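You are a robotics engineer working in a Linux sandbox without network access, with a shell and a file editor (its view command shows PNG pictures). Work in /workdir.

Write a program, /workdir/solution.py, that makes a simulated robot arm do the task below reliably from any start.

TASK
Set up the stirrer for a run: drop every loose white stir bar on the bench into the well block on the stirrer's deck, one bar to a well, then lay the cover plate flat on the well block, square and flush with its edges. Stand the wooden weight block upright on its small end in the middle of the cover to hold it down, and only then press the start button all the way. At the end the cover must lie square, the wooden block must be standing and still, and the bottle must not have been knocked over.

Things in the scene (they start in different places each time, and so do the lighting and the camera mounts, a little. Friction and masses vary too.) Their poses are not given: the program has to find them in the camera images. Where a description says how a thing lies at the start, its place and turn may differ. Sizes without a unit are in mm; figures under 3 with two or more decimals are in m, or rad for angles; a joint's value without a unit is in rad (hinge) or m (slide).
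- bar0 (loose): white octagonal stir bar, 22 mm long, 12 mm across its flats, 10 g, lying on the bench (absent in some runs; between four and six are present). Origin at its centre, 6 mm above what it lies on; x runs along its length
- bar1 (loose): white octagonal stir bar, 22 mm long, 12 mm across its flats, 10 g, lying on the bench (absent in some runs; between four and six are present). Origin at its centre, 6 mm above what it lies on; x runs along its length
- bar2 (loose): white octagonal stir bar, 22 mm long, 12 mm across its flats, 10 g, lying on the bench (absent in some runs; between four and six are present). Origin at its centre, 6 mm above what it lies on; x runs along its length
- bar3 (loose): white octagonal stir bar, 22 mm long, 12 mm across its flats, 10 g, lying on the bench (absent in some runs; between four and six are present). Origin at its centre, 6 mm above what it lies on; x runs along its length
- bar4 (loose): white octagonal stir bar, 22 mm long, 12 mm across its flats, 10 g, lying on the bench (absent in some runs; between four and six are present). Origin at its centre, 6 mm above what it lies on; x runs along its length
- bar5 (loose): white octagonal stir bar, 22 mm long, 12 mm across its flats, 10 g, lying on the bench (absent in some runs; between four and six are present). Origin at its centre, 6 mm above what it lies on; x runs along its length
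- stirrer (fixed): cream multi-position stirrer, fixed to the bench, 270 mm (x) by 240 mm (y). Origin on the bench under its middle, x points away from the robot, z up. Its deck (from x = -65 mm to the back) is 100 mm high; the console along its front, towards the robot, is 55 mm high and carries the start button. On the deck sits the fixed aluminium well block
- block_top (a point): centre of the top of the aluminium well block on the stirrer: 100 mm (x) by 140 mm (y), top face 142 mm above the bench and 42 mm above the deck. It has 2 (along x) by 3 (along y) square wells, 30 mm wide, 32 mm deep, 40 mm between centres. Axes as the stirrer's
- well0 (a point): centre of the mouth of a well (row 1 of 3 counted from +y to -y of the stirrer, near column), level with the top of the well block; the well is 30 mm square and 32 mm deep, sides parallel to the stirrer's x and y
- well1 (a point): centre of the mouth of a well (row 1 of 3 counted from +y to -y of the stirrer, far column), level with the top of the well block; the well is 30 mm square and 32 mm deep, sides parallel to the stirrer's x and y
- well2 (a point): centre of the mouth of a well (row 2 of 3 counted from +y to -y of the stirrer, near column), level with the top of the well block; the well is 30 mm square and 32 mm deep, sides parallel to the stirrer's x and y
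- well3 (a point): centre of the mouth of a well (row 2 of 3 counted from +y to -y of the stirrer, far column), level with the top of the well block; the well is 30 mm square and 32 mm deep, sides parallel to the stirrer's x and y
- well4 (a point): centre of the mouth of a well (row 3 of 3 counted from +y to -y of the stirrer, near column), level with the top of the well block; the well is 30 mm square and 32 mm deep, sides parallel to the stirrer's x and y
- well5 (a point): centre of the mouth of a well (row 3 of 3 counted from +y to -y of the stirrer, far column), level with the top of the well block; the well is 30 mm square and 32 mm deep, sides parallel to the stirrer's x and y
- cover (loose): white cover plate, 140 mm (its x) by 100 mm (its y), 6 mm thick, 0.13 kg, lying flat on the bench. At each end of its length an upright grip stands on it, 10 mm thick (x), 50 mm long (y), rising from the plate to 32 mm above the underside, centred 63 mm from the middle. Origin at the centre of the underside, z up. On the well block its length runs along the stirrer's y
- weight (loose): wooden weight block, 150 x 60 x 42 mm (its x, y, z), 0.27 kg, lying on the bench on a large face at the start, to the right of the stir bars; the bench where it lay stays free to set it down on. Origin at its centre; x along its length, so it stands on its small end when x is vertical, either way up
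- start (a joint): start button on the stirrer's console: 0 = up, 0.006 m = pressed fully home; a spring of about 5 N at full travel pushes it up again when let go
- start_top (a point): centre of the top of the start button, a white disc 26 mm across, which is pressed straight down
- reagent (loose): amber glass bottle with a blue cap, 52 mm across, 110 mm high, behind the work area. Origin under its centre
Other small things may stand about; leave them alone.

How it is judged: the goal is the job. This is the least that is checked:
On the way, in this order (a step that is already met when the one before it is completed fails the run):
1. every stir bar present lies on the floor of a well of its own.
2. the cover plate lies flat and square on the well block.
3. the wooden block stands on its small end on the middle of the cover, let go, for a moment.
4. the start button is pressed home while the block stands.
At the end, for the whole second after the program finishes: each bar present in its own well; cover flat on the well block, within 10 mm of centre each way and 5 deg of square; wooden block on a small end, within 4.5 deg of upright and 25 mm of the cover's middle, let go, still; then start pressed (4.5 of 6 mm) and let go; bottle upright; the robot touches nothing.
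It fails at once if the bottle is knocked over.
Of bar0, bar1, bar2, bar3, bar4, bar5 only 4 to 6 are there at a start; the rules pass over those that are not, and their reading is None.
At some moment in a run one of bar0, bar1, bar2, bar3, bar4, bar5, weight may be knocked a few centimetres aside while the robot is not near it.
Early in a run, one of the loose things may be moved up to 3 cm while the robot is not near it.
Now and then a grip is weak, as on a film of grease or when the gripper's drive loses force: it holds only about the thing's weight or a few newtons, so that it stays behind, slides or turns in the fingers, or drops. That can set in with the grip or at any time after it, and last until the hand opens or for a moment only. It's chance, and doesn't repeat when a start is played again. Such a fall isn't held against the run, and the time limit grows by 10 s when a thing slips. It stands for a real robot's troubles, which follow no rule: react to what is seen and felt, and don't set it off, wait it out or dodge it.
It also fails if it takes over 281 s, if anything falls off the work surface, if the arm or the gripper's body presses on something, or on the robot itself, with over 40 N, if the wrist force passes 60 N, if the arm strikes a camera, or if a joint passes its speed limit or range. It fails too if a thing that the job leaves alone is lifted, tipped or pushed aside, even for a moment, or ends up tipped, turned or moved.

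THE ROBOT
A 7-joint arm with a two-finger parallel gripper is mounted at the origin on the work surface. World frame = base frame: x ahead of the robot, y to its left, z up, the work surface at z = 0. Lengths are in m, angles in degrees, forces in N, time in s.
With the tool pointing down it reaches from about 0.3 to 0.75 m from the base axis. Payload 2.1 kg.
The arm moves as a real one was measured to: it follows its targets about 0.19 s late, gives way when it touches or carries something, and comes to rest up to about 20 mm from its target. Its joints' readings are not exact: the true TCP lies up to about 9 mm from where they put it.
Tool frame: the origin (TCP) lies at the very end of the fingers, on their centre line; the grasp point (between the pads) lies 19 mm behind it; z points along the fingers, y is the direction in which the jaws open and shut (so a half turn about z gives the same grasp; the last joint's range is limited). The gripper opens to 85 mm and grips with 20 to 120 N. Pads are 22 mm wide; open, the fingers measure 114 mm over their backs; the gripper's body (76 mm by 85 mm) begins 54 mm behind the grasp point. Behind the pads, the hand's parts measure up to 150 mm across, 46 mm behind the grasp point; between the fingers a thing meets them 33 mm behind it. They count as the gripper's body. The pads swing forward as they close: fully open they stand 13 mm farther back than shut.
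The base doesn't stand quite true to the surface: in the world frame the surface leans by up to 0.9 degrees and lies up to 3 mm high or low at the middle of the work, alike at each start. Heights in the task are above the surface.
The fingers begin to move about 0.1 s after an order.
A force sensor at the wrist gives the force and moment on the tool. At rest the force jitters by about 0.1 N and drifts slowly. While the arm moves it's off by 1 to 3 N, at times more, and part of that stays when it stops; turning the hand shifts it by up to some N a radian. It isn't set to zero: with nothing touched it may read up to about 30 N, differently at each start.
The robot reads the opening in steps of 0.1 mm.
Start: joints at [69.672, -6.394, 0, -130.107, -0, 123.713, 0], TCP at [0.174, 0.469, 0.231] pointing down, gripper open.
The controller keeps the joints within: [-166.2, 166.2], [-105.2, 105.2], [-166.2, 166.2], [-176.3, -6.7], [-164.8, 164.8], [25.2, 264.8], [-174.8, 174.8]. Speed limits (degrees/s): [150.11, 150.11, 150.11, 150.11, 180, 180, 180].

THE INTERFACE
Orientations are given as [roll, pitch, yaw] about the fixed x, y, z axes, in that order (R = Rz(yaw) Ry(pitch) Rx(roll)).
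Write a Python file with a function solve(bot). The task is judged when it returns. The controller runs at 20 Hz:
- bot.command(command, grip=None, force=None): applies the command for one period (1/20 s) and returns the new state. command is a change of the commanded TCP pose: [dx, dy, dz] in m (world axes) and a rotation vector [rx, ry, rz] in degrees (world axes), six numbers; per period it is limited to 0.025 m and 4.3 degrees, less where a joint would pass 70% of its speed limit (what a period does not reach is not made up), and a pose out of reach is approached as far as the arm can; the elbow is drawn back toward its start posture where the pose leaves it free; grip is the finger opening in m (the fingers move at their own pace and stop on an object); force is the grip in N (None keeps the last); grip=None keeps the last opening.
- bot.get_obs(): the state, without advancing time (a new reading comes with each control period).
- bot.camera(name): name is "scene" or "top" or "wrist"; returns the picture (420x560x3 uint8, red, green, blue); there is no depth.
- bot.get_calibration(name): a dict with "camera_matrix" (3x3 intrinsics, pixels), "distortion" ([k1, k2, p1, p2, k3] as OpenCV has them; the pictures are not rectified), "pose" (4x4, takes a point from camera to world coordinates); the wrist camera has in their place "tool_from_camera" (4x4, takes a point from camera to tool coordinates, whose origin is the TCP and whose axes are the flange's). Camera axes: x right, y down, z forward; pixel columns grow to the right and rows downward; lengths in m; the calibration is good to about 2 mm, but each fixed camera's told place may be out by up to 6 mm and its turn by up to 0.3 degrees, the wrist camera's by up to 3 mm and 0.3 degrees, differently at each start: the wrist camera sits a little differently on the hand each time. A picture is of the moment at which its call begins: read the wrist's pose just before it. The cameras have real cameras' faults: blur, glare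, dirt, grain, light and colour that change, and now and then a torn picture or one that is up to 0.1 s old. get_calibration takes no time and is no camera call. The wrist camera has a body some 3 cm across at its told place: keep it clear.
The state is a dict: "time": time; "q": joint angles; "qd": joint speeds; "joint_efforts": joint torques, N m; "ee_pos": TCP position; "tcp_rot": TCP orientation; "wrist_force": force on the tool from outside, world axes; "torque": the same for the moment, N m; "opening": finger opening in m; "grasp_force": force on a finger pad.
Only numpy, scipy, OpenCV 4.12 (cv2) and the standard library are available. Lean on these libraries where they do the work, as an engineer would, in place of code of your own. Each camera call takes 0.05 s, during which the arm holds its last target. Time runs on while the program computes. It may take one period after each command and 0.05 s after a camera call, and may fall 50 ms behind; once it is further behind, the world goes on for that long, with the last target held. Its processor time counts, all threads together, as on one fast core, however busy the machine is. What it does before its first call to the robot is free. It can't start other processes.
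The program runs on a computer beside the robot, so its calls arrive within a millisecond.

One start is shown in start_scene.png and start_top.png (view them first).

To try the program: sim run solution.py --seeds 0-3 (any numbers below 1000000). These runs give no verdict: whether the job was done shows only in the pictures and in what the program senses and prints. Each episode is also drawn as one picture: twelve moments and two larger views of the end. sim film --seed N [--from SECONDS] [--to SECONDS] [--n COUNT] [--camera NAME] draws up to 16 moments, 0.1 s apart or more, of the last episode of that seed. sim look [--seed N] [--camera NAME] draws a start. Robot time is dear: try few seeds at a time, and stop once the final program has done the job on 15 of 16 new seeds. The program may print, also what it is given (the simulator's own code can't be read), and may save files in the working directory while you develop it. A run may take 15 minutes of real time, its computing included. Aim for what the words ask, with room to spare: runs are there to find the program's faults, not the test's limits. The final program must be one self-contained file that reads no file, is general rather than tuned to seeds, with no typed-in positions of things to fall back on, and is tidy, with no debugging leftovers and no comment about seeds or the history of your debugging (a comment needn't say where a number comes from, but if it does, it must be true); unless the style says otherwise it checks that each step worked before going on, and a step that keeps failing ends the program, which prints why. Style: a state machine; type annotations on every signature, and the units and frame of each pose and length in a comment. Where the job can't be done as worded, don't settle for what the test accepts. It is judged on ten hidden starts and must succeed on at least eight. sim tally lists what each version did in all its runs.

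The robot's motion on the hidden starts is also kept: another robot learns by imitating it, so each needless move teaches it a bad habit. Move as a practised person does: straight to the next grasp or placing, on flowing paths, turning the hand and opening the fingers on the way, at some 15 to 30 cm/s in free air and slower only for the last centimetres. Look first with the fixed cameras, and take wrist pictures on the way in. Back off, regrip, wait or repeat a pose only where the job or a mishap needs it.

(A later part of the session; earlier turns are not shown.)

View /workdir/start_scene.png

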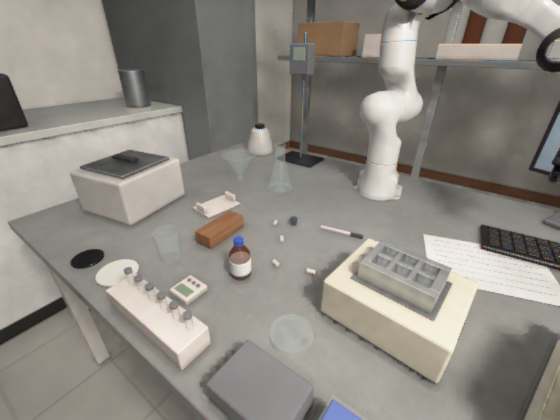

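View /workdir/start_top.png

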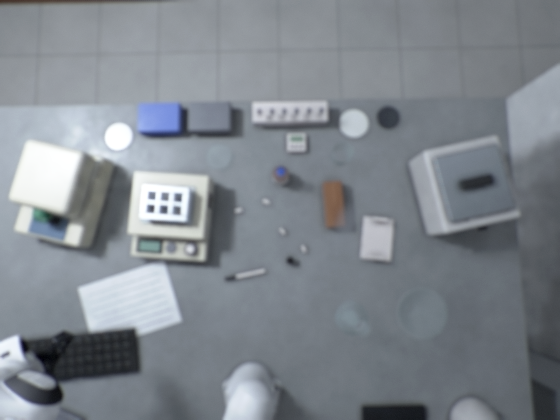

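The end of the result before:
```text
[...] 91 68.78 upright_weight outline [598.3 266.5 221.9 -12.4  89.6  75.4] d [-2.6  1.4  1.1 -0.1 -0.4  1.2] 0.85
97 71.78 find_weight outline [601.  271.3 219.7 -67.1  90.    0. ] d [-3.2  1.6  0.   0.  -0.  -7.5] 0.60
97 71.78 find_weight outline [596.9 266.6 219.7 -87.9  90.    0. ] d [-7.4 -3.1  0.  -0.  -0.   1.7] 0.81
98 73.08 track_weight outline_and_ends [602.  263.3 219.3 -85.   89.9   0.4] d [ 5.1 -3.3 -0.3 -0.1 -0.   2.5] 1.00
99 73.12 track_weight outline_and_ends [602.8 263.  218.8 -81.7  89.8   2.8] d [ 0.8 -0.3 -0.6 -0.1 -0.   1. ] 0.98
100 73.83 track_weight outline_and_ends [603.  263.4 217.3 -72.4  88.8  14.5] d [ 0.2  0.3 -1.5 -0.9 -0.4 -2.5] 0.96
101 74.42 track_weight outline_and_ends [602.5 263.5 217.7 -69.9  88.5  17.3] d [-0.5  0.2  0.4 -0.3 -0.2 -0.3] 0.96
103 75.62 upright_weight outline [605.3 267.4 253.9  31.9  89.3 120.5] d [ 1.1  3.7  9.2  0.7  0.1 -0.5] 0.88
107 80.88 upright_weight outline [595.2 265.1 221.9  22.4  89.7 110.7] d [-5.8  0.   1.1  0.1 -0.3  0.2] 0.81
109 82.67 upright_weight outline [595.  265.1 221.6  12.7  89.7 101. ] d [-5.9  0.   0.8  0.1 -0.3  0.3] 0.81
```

```bash
cd /workdir && python3 -m pyflakes solution.py; md5sum solution.py; sim run solution.py --seeds 200-207
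```

```text
6d0eaf1307132dde393a521d1deed524  solution.py
seed 200: ran (71.6 s, 0.65 s of it while the program computed)
  peaks (forces smoothed over 0.04 s; joint_speed as a share of its limit): {'wrist_N': 15.31, 'joint_speed': 0.47}
  printed:
    Done: the bars are in their wells, the cover and the weight block are on, start is pressed.
seed 201: ran (71.61 s, 0.66 s of it while the program computed)
  peaks (forces smoothed over 0.04 s; joint_speed as a share of its limit): {'wrist_N': 16.46, 'joint_speed': 0.4}
  printed:
    Done: the bars are in their wells, the cover and the weight block are on, start is pressed.
seed 202: ran (61.26 s, 0.51 s of it while the program computed)
  peaks (forces smoothed over 0.04 s; joint_speed as a share of its limit): {'wrist_N': 17.32, 'joint_speed': 0.36}
  printed:
    27.4 s, DROP_BAR: the grip on a stir bar gave way
    27.7 s, FIND_BAR: a stir bar slipped out of the fingers
    Done: the bars are in their wells, the cover and the weight block are on, start is pressed.
seed 203: ran (76.74 s, 0.64 s of it while the program computed)
  peaks (forces smoothed over 0.04 s; joint_speed as a share of its limit): {'wrist_N': 16.04, 'joint_speed': 0.5}
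  printed:
    36.5 s, DROP_BAR: the grip on a stir bar gave way
    Done: the bars are in their wells, the cover and the weight block are on, start is pressed.
seed 204: ran (63.36 s, 0.56 s of it while the program computed)
  peaks (forces smoothed over 0.04 s; joint_speed as a share of its limit): {'wrist_N': 16.47, 'joint_speed': 0.71}
  printed:
    Done: the bars are in their wells, the cover and the weight block are on, start is pressed.
seed 205: ran (72.88 s, 0.63 s of it while the program computed)
  peaks (forces smoothed over 0.04 s; joint_speed as a share of its limit): {'wrist_N': 16.65, 'joint_speed': 0.45}
  printed:
    Done: the bars are in their wells, the cover and the weight block are on, start is pressed.
seed 206: ran (55.8 s, 0.5 s of it while the program computed)
  peaks (forces smoothed over 0.04 s; joint_speed as a share of its limit): {'wrist_N': 16.13, 'joint_speed': 0.38}
  printed:
    Done: the bars are in their wells, the cover and the weight block are on, start is pressed.
seed 207: ran (75.88 s, 0.73 s of it while the program computed)
  peaks (forces smoothed over 0.04 s; joint_speed as a share of its limit): {'wrist_N': 15.71, 'joint_speed': 0.41}
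  printed:
    29.0 s, DROP_BAR: the grip on a stir bar gave way
    Done: the bars are in their wells, the cover and the weight block are on, start is pressed.
seed 200 drawn, picture: /workdir/pics/film_80_200.png
seed 201 drawn, picture: /workdir/pics/film_80_201.png
seed 202 drawn, picture: /workdir/pics/film_80_202.png
seed 203 drawn, picture: /workdir/pics/film_80_203.png
seed 204 drawn, picture: /workdir/pics/film_80_204.png
seed 205 drawn, picture: /workdir/pics/film_80_205.png
seed 206 drawn, picture: /workdir/pics/film_80_206.png
seed 207 drawn, picture: /workdir/pics/film_80_207.png
8 run
```

```bash
cd /workdir && sim film --seed 200 --from 49 --to 50 --n 1 --camera top; python3 -c "
import cv2,glob,os
p=max(glob.glob('pics/part_*'),key=os.path.getmtime);print(p,cv2.imread(p).shape)
ims=[cv2.resize(cv2.imread(f'pics/film_80_{s}.png')[450:,:],None,fx=.75,fy=.75,interpolation=cv2.INTER_AREA) for s in range(200,208)]
import numpy as np
cv2.imwrite('pics/a.png',np.vstack([np.hstack(ims[i:i+2]) for i in range(0,8,2)]))"
```

View /workdir/pics/a.png

```text
picture: /workdir/pics/part_2_200.png
pics/part_2_200.png (450, 1200, 3)
```

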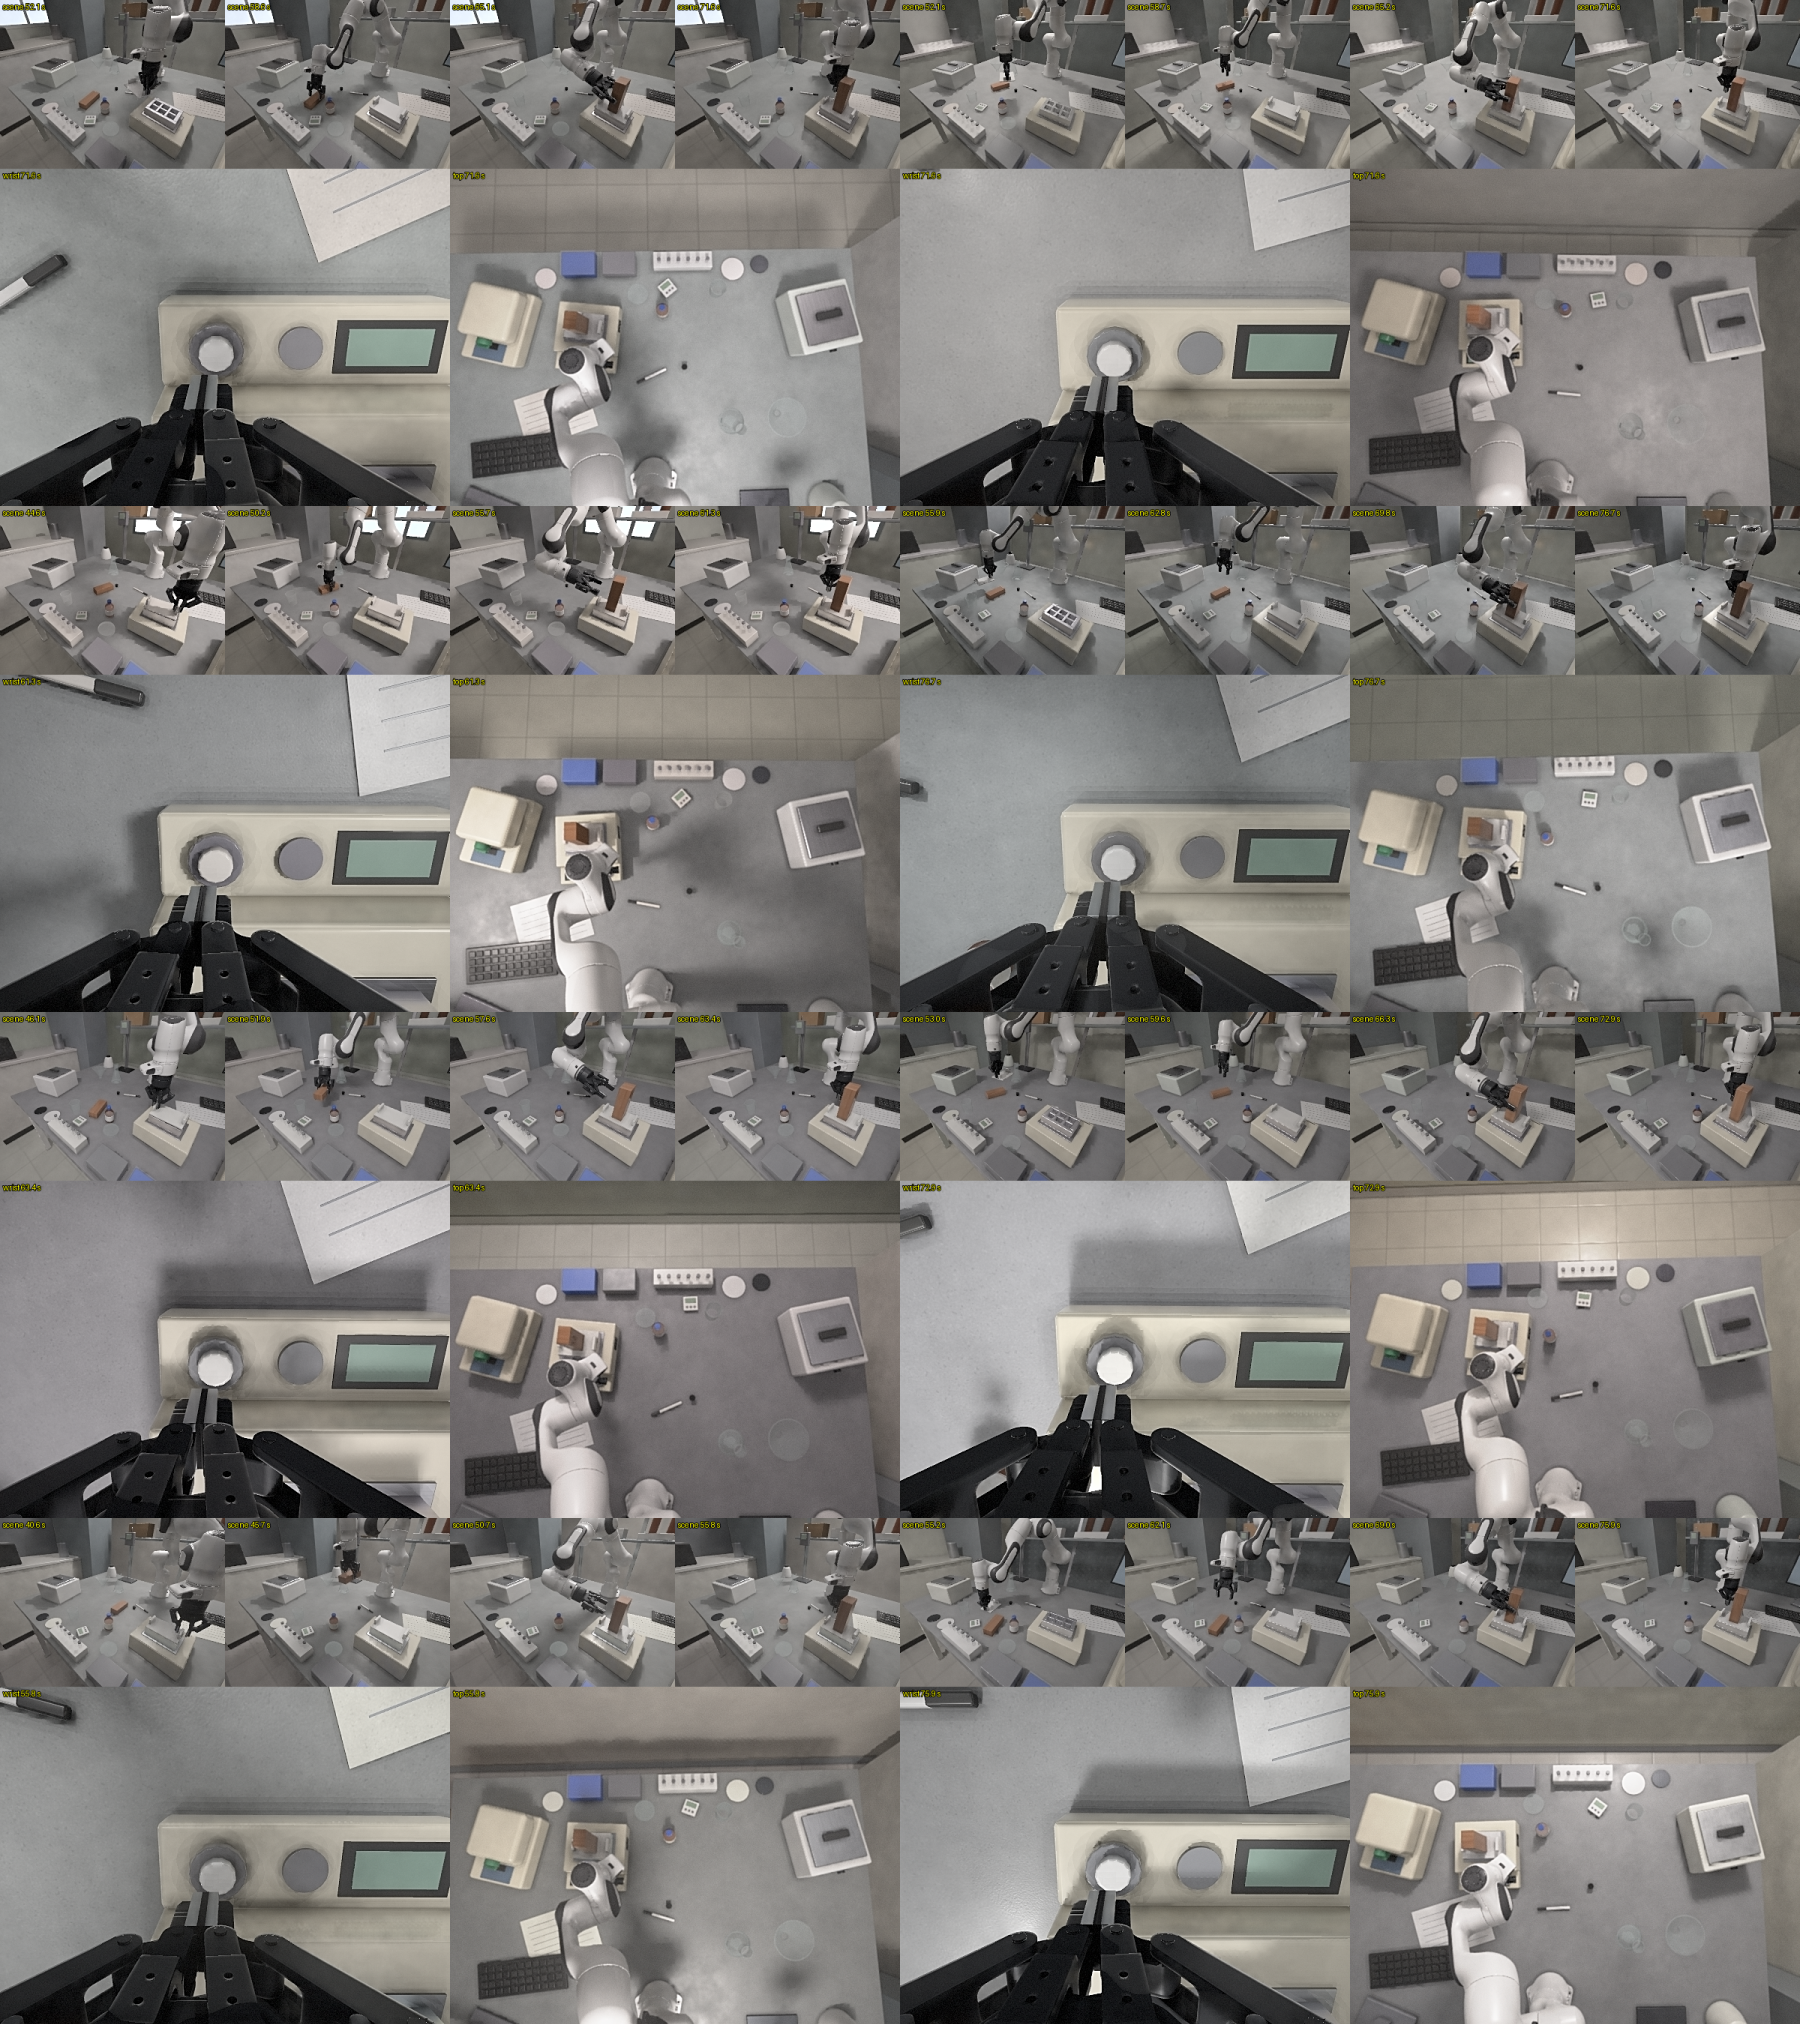

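```bash
cd /workdir && sim run solution.py --seeds 208-215
```

```text
seed 208: ran (57.3 s, 0.5 s of it while the program computed)
  peaks (forces smoothed over 0.04 s; joint_speed as a share of its limit): {'wrist_N': 15.8, 'joint_speed': 0.51}
  printed:
    Done: the bars are in their wells, the cover and the weight block are on, start is pressed.
seed 209: ran (68.29 s, 0.59 s of it while the program computed)
  peaks (forces smoothed over 0.04 s; joint_speed as a share of its limit): {'wrist_N': 16.4, 'joint_speed': 0.57}
  printed:
    44.6 s, LAY_COVER: the grip on the cover gave way
    Done: the bars are in their wells, the cover and the weight block are on, start is pressed.
seed 210: ran (58.3 s, 0.65 s of it while the program computed)
  peaks (forces smoothed over 0.04 s; joint_speed as a share of its limit): {'wrist_N': 16.46, 'joint_speed': 0.42}
  printed:
    40.7 s, LAY_COVER: the cover does not lie flush on the well block
    Done: the bars are in their wells, the cover and the weight block are on, start is pressed.
seed 211: ran (61.9 s, 0.5 s of it while the program computed)
  peaks (forces smoothed over 0.04 s; joint_speed as a share of its limit): {'wrist_N': 17.02, 'joint_speed': 0.34}
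  printed:
    12.5 s, DROP_BAR: the grip on a stir bar gave way
    Done: the bars are in their wells, the cover and the weight block are on, start is pressed.
seed 212: ran (68.93 s, 0.82 s of it while the program computed)
  peaks (forces smoothed over 0.04 s; joint_speed as a share of its limit): {'wrist_N': 16.84, 'joint_speed': 0.53}
  printed:
    Done: the bars are in their wells, the cover and the weight block are on, start is pressed.
seed 213: ran (67.94 s, 0.74 s of it while the program computed)
  peaks (forces smoothed over 0.04 s; joint_speed as a share of its limit): {'wrist_N': 16.47, 'joint_speed': 0.5}
  printed:
    49.6 s, LAY_COVER: the cover does not lie flush on the well block
    Done: the bars are in their wells, the cover and the weight block are on, start is pressed.
seed 214: ran (57.13 s, 0.53 s of it while the program computed)
  peaks (forces smoothed over 0.04 s; joint_speed as a share of its limit): {'wrist_N': 15.82, 'joint_speed': 0.56}
  printed:
    Done: the bars are in their wells, the cover and the weight block are on, start is pressed.
seed 215: ran (66.43 s, 0.53 s of it while the program computed)
  peaks (forces smoothed over 0.04 s; joint_speed as a share of its limit): {'wrist_N': 16.8, 'joint_speed': 0.59}
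  printed:
    6.3 s, DROP_BAR: the grip on a stir bar gave way
    17.0 s, DROP_BAR: the grip on a stir bar gave way
    Done: the bars are in their wells, the cover and the weight block are on, start is pressed.
seed 208 drawn, picture: /workdir/pics/film_88_208.png
seed 209 drawn, picture: /workdir/pics/film_88_209.png
seed 210 drawn, picture: /workdir/pics/film_88_210.png
seed 211 drawn, picture: /workdir/pics/film_88_211.png
seed 212 drawn, picture: /workdir/pics/film_88_212.png
seed 213 drawn, picture: /workdir/pics/film_88_213.png
seed 214 drawn, picture: /workdir/pics/film_88_214.png
seed 215 drawn, picture: /workdir/pics/film_88_215.png
8 run
```

```bash
cd /workdir && cat > ver.py <<'E'
import subprocess,re,cv2,numpy as np
T={200:71.6,201:71.6,202:61.3,203:76.7,204:63.4,205:72.9,206:55.8,207:75.9,208:57.3,209:63.5,210:56.6,211:61.9,212:68.9,213:66.2,214:57.1,215:66.4}
def film(s,t,cam):
    o=subprocess.run(f'sim film --seed {s} --from {t} --to {t+.1} --n 1 --camera {cam}',shell=True,capture_output=True,text=True).stdout
    return cv2.imread(re.search(r'/\S+png',o)[0])[:,:600]
rows=[];W=[]
for s,t in T.items():
    a=film(s,0,'top');b=film(s,round(t-21.3,1),'top')
    x=cv2.resize(a[110:330,220:440],(300,300),interpolation=cv2.INTER_CUBIC);y=cv2.resize(b[150:260,130:240],(300,300),interpolation=cv2.INTER_CUBIC)
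    cv2.putText(x,str(s),(2,20),0,.7,(0,0,255),2);rows.append(np.hstack([x,y]))
cv2.imwrite('pics/c.png',np.vstack([np.hstack(rows[i:i+4]) for i in range(0,16,4)]))
ims=[cv2.resize(cv2.imread(f'pics/film_88_{s}.png')[450:,:],None,fx=.75,fy=.75,interpolation=cv2.INTER_AREA) for s in range(208,216)]
cv2.imwrite('pics/a.png',np.vstack([np.hstack(ims[i:i+2]) for i in range(0,8,2)]))
cv2.imwrite('pics/d.png',np.vstack([np.hstack([film(s,t,'wrist'),film(s,t+1.6,'wrist')]) for s,t in((210,40.6),(213,49.5))]))
E
python3 ver.py; sim tally | tail -8
```

View /workdir/pics/a.png

View /workdir/pics/c.png

View /workdir/pics/d.png

```text
version 9, devi.py: 4 runs, on seeds 8-11; peak wrist force 17 N, highest fall 102 mm, largest shift of a thing to be left alone 0 mm
version 10, dev.py: 8 runs, on seeds 12-19; peak wrist force 18 N, highest fall 25 mm, largest shift of a thing to be left alone 0 mm
version 11, dev.py: 2 runs, on seeds 0,17; peak wrist force 16 N, highest fall 22 mm, largest shift of a thing to be left alone 0 mm
version 12, solution.py: 8 runs, on seeds 100-107; peak wrist force 48 N, highest fall 54 mm, largest shift of a thing to be left alone 0 mm
version 13, dev.py: 1 runs, on seeds 105; peak wrist force 17 N, highest fall 23 mm, largest shift of a thing to be left alone 0 mm
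version 14, devi.py: 1 runs, on seeds 105; peak wrist force 18 N, highest fall 22 mm, largest shift of a thing to be left alone 0 mm
version 15, devi.py: 1 runs, on seeds 105; peak wrist force 13 N, highest fall 22 mm, largest shift of a thing to be left alone 0 mm
version 16, solution.py as it stands: 16 runs, on seeds 200-215; peak wrist force 17 N, highest fall 24 mm, largest shift of a thing to be left alone 0 mm
```

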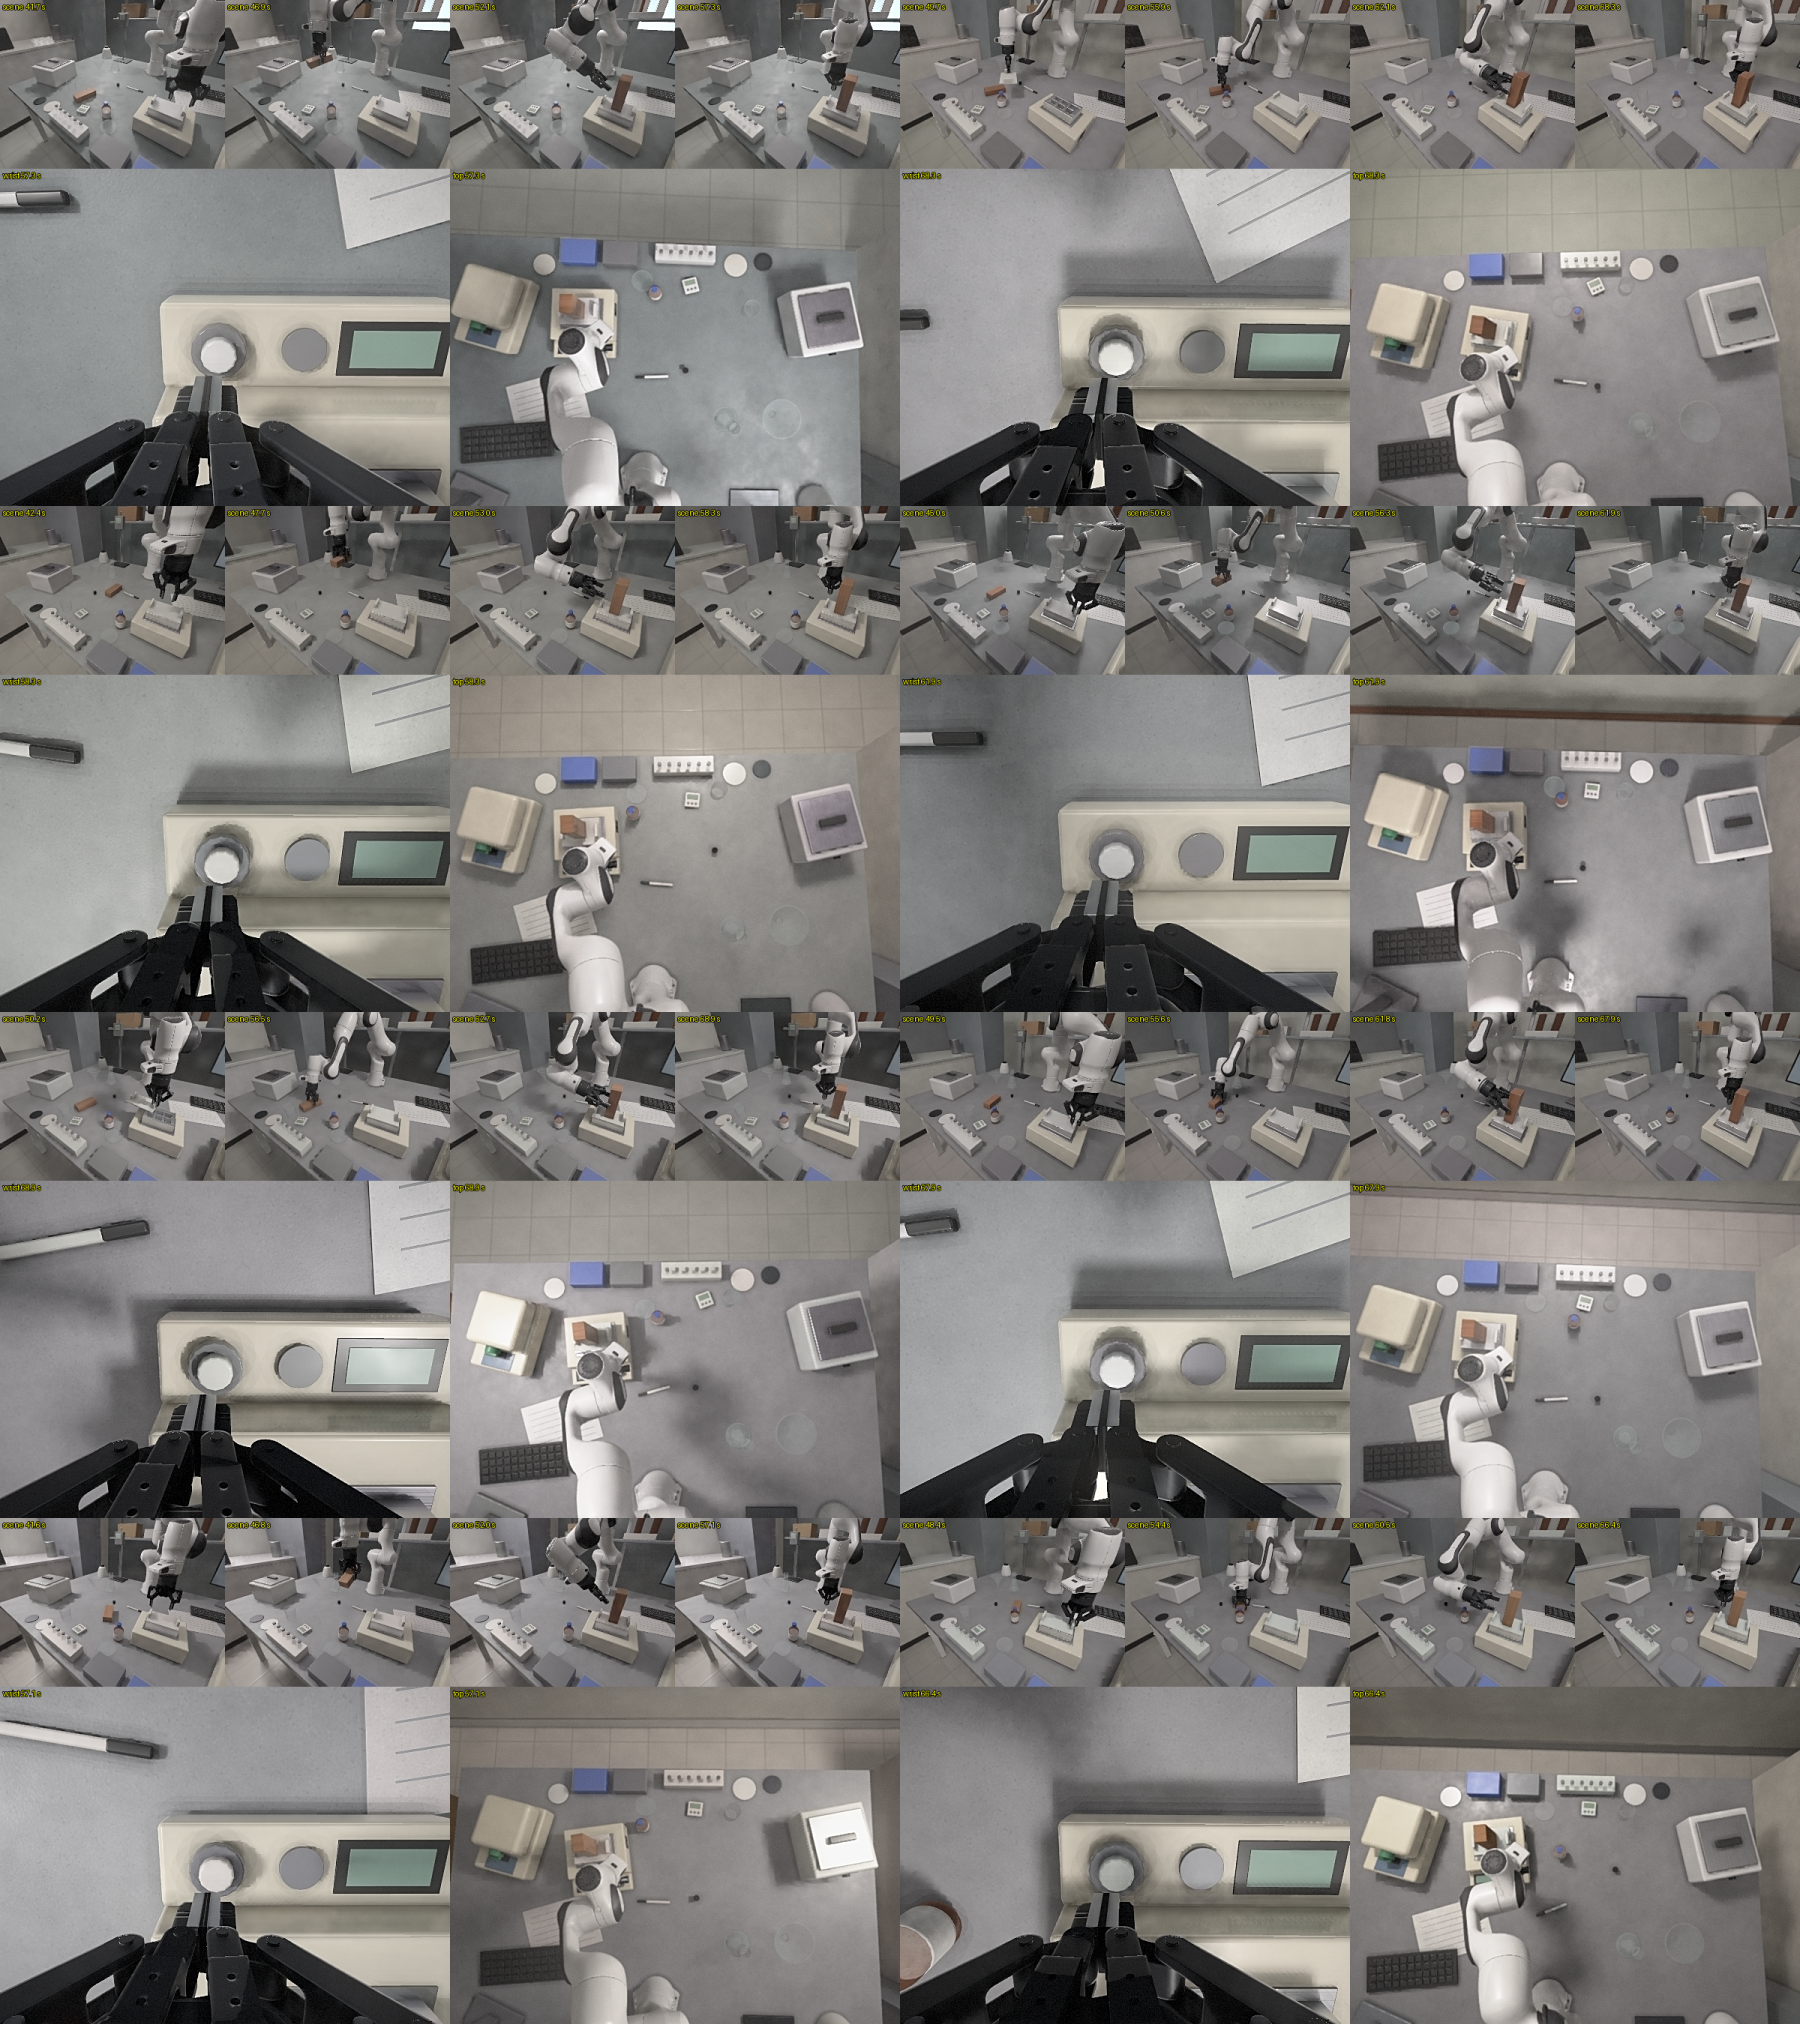

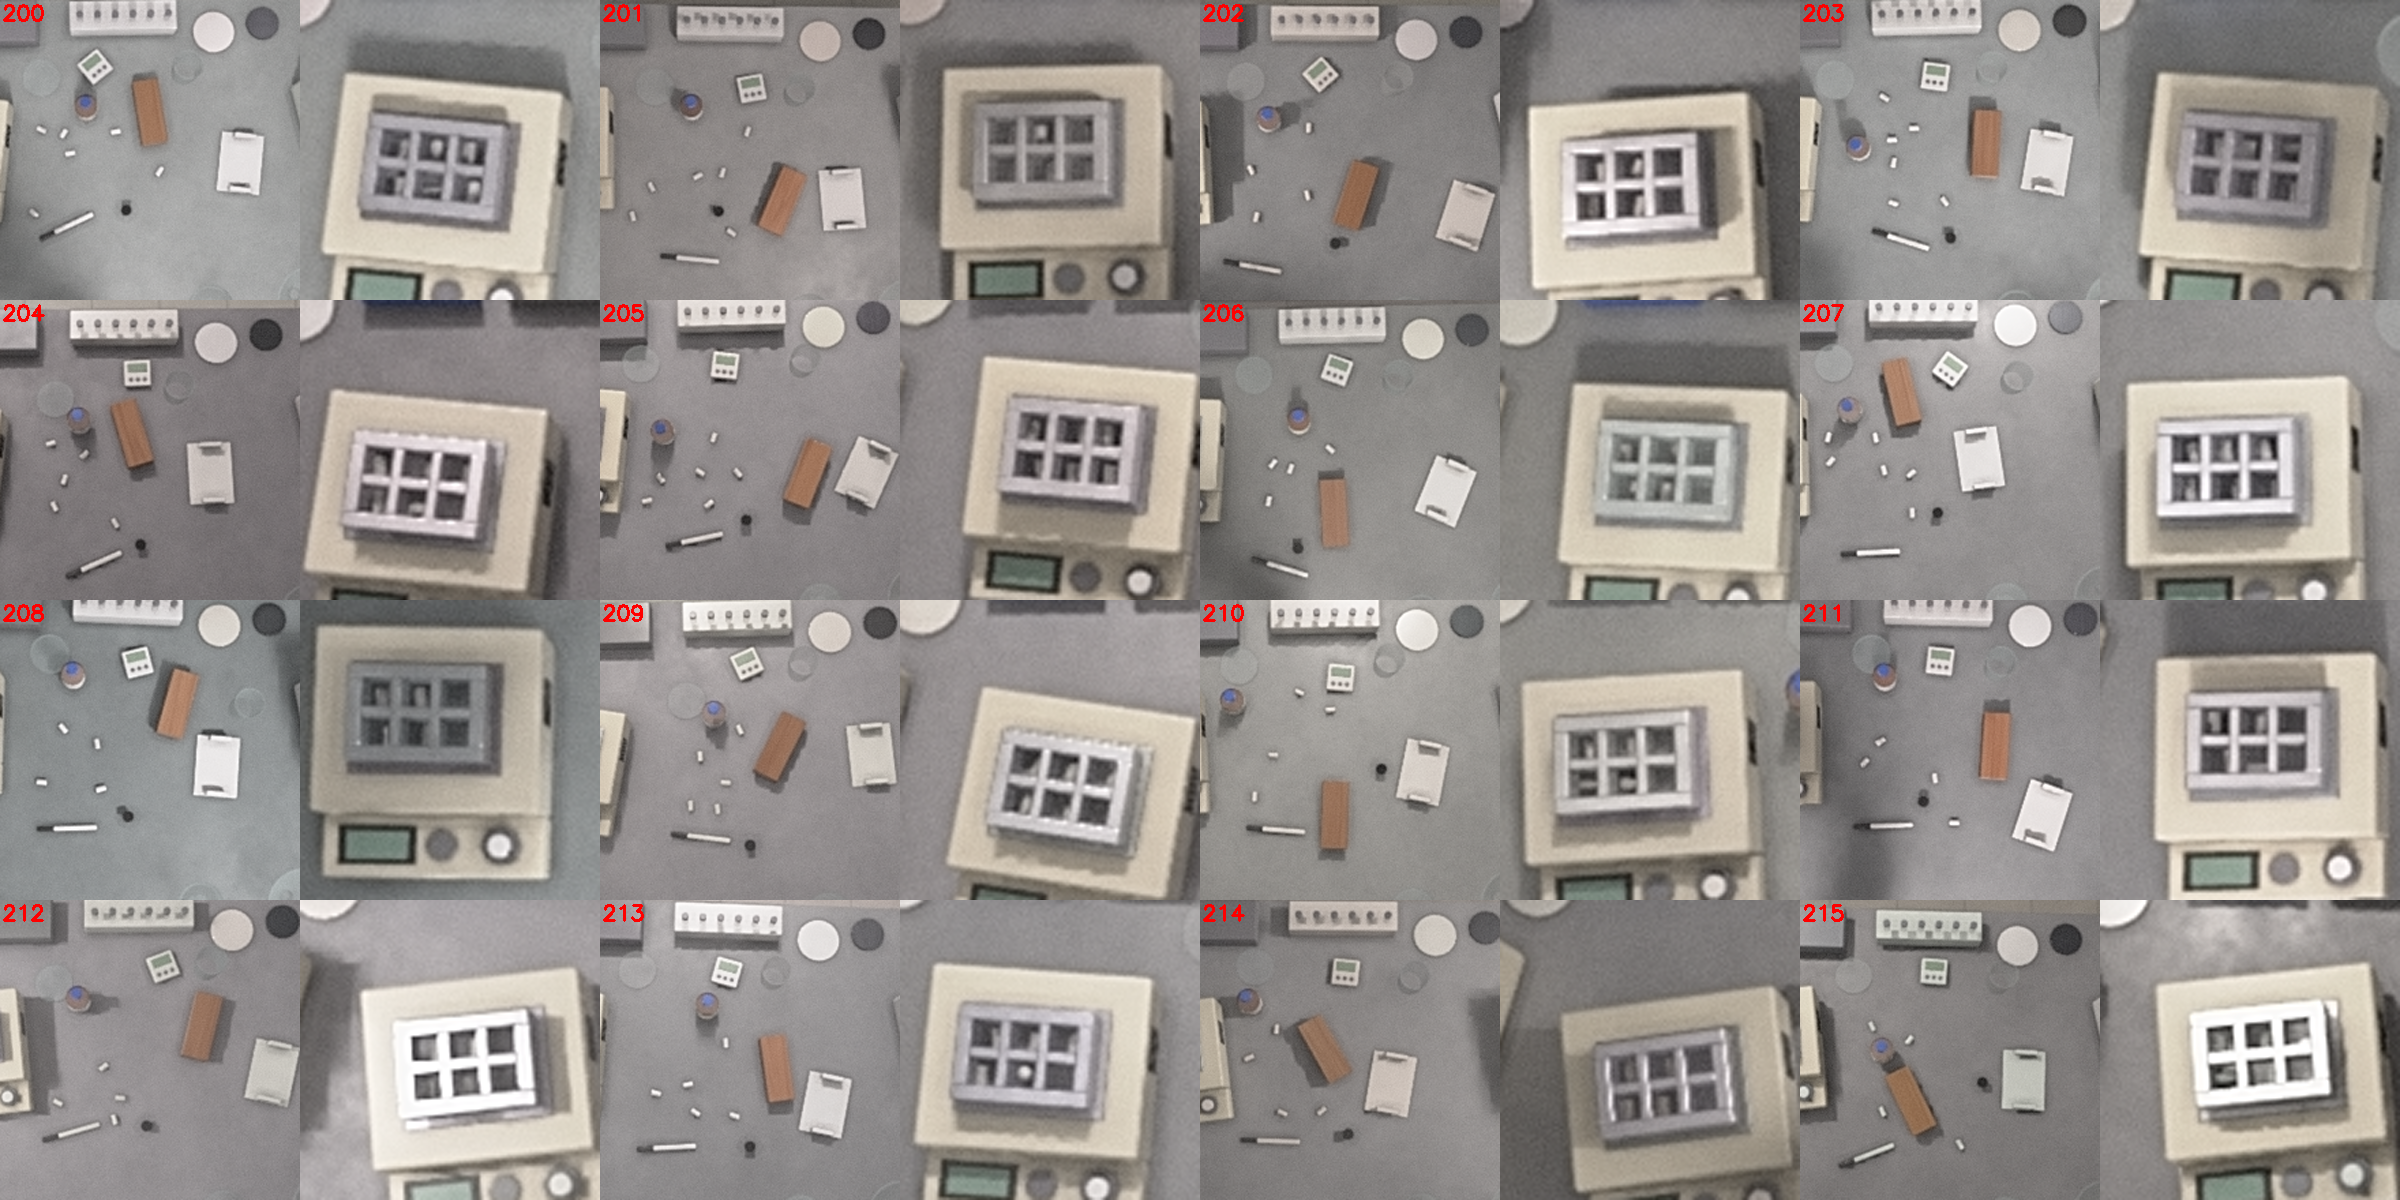

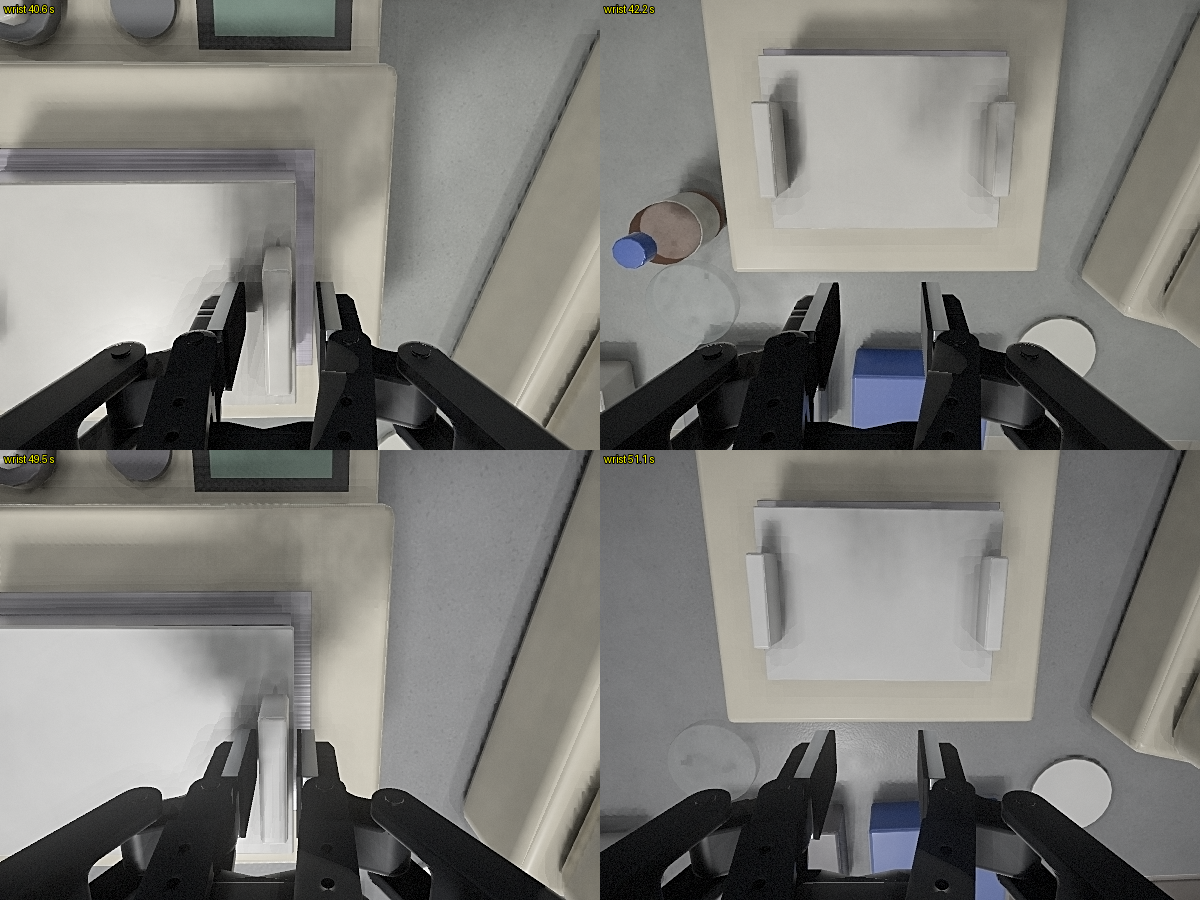

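```bash
cd /workdir && sim film --seed 213 --from 27.5 --to 32 --n 16 --camera wrist; sim film --seed 212 --from 2 --to 47 --n 16 --camera top;  sim film --seed 201 --from 20 --to 47 --n 16 --camera wrist
```

```text
picture: /workdir/pics/part_39_213.png
picture: /workdir/pics/part_40_212.png
picture: /workdir/pics/part_41_201.png
```

View /workdir/pics/part_39_213.png

View /workdir/pics/part_40_212.png

View /workdir/pics/part_41_201.png

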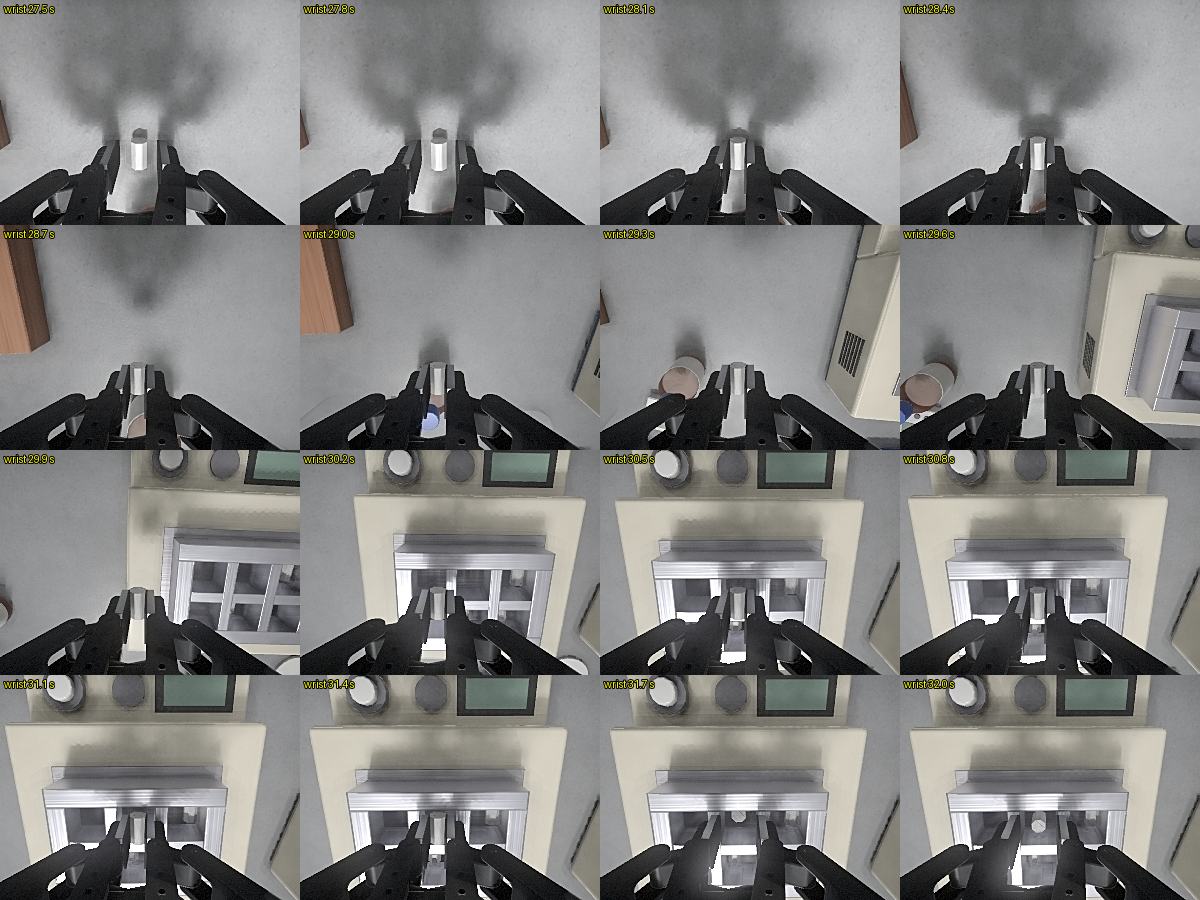

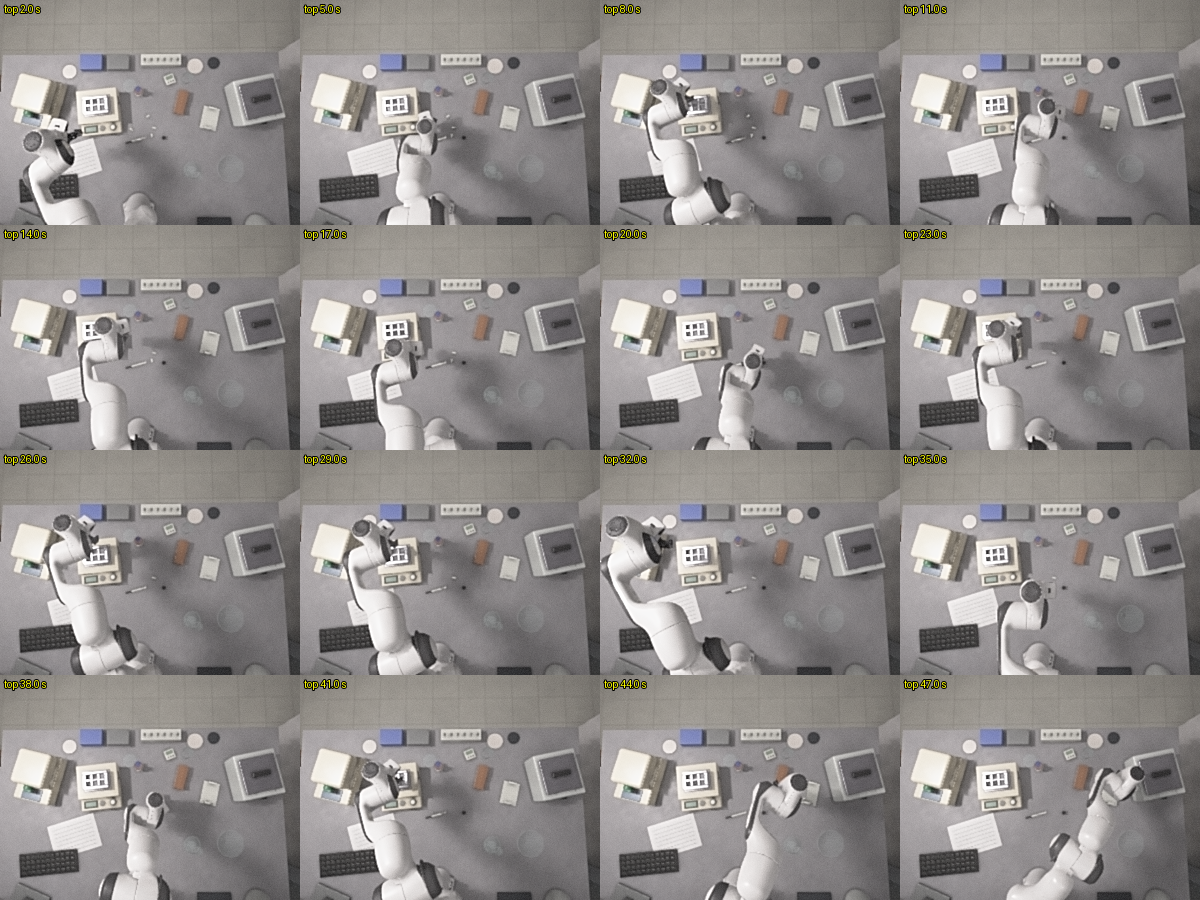

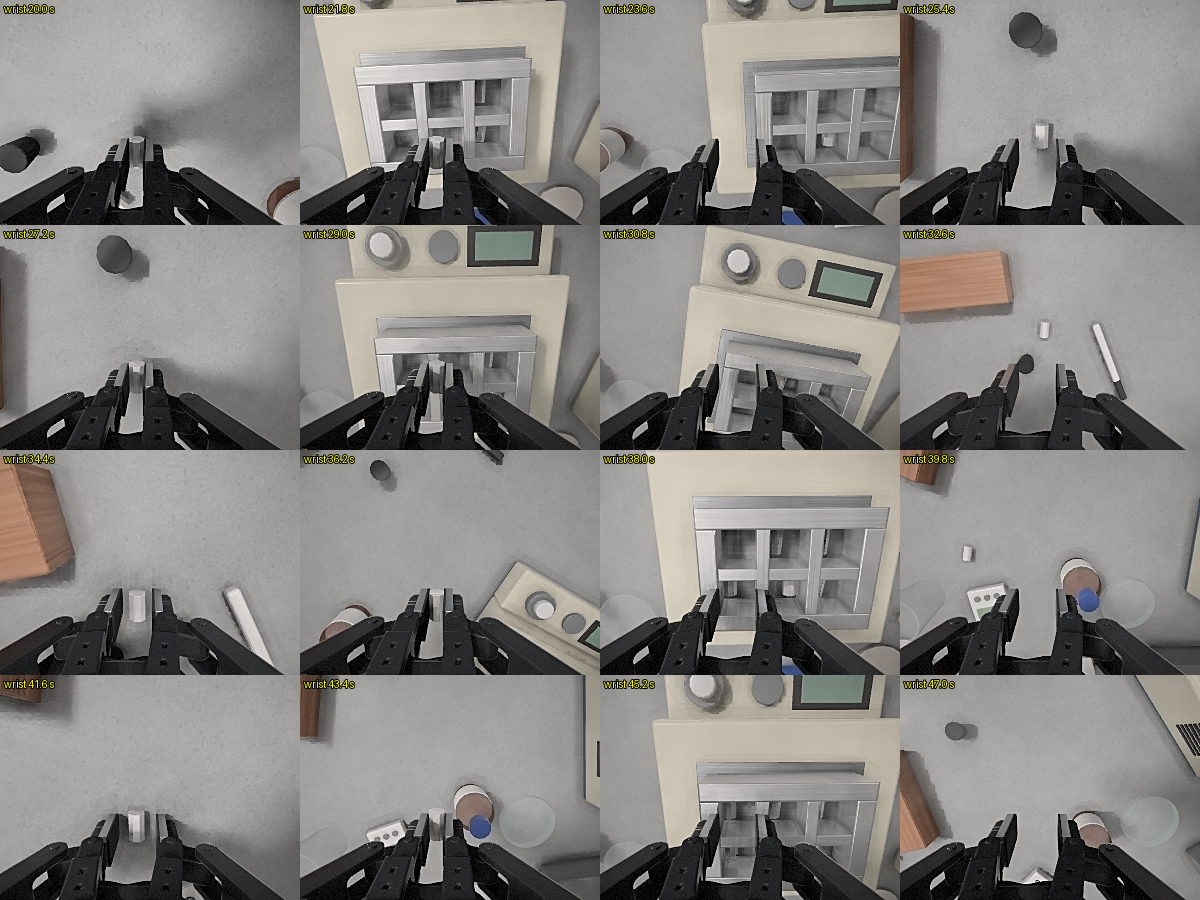

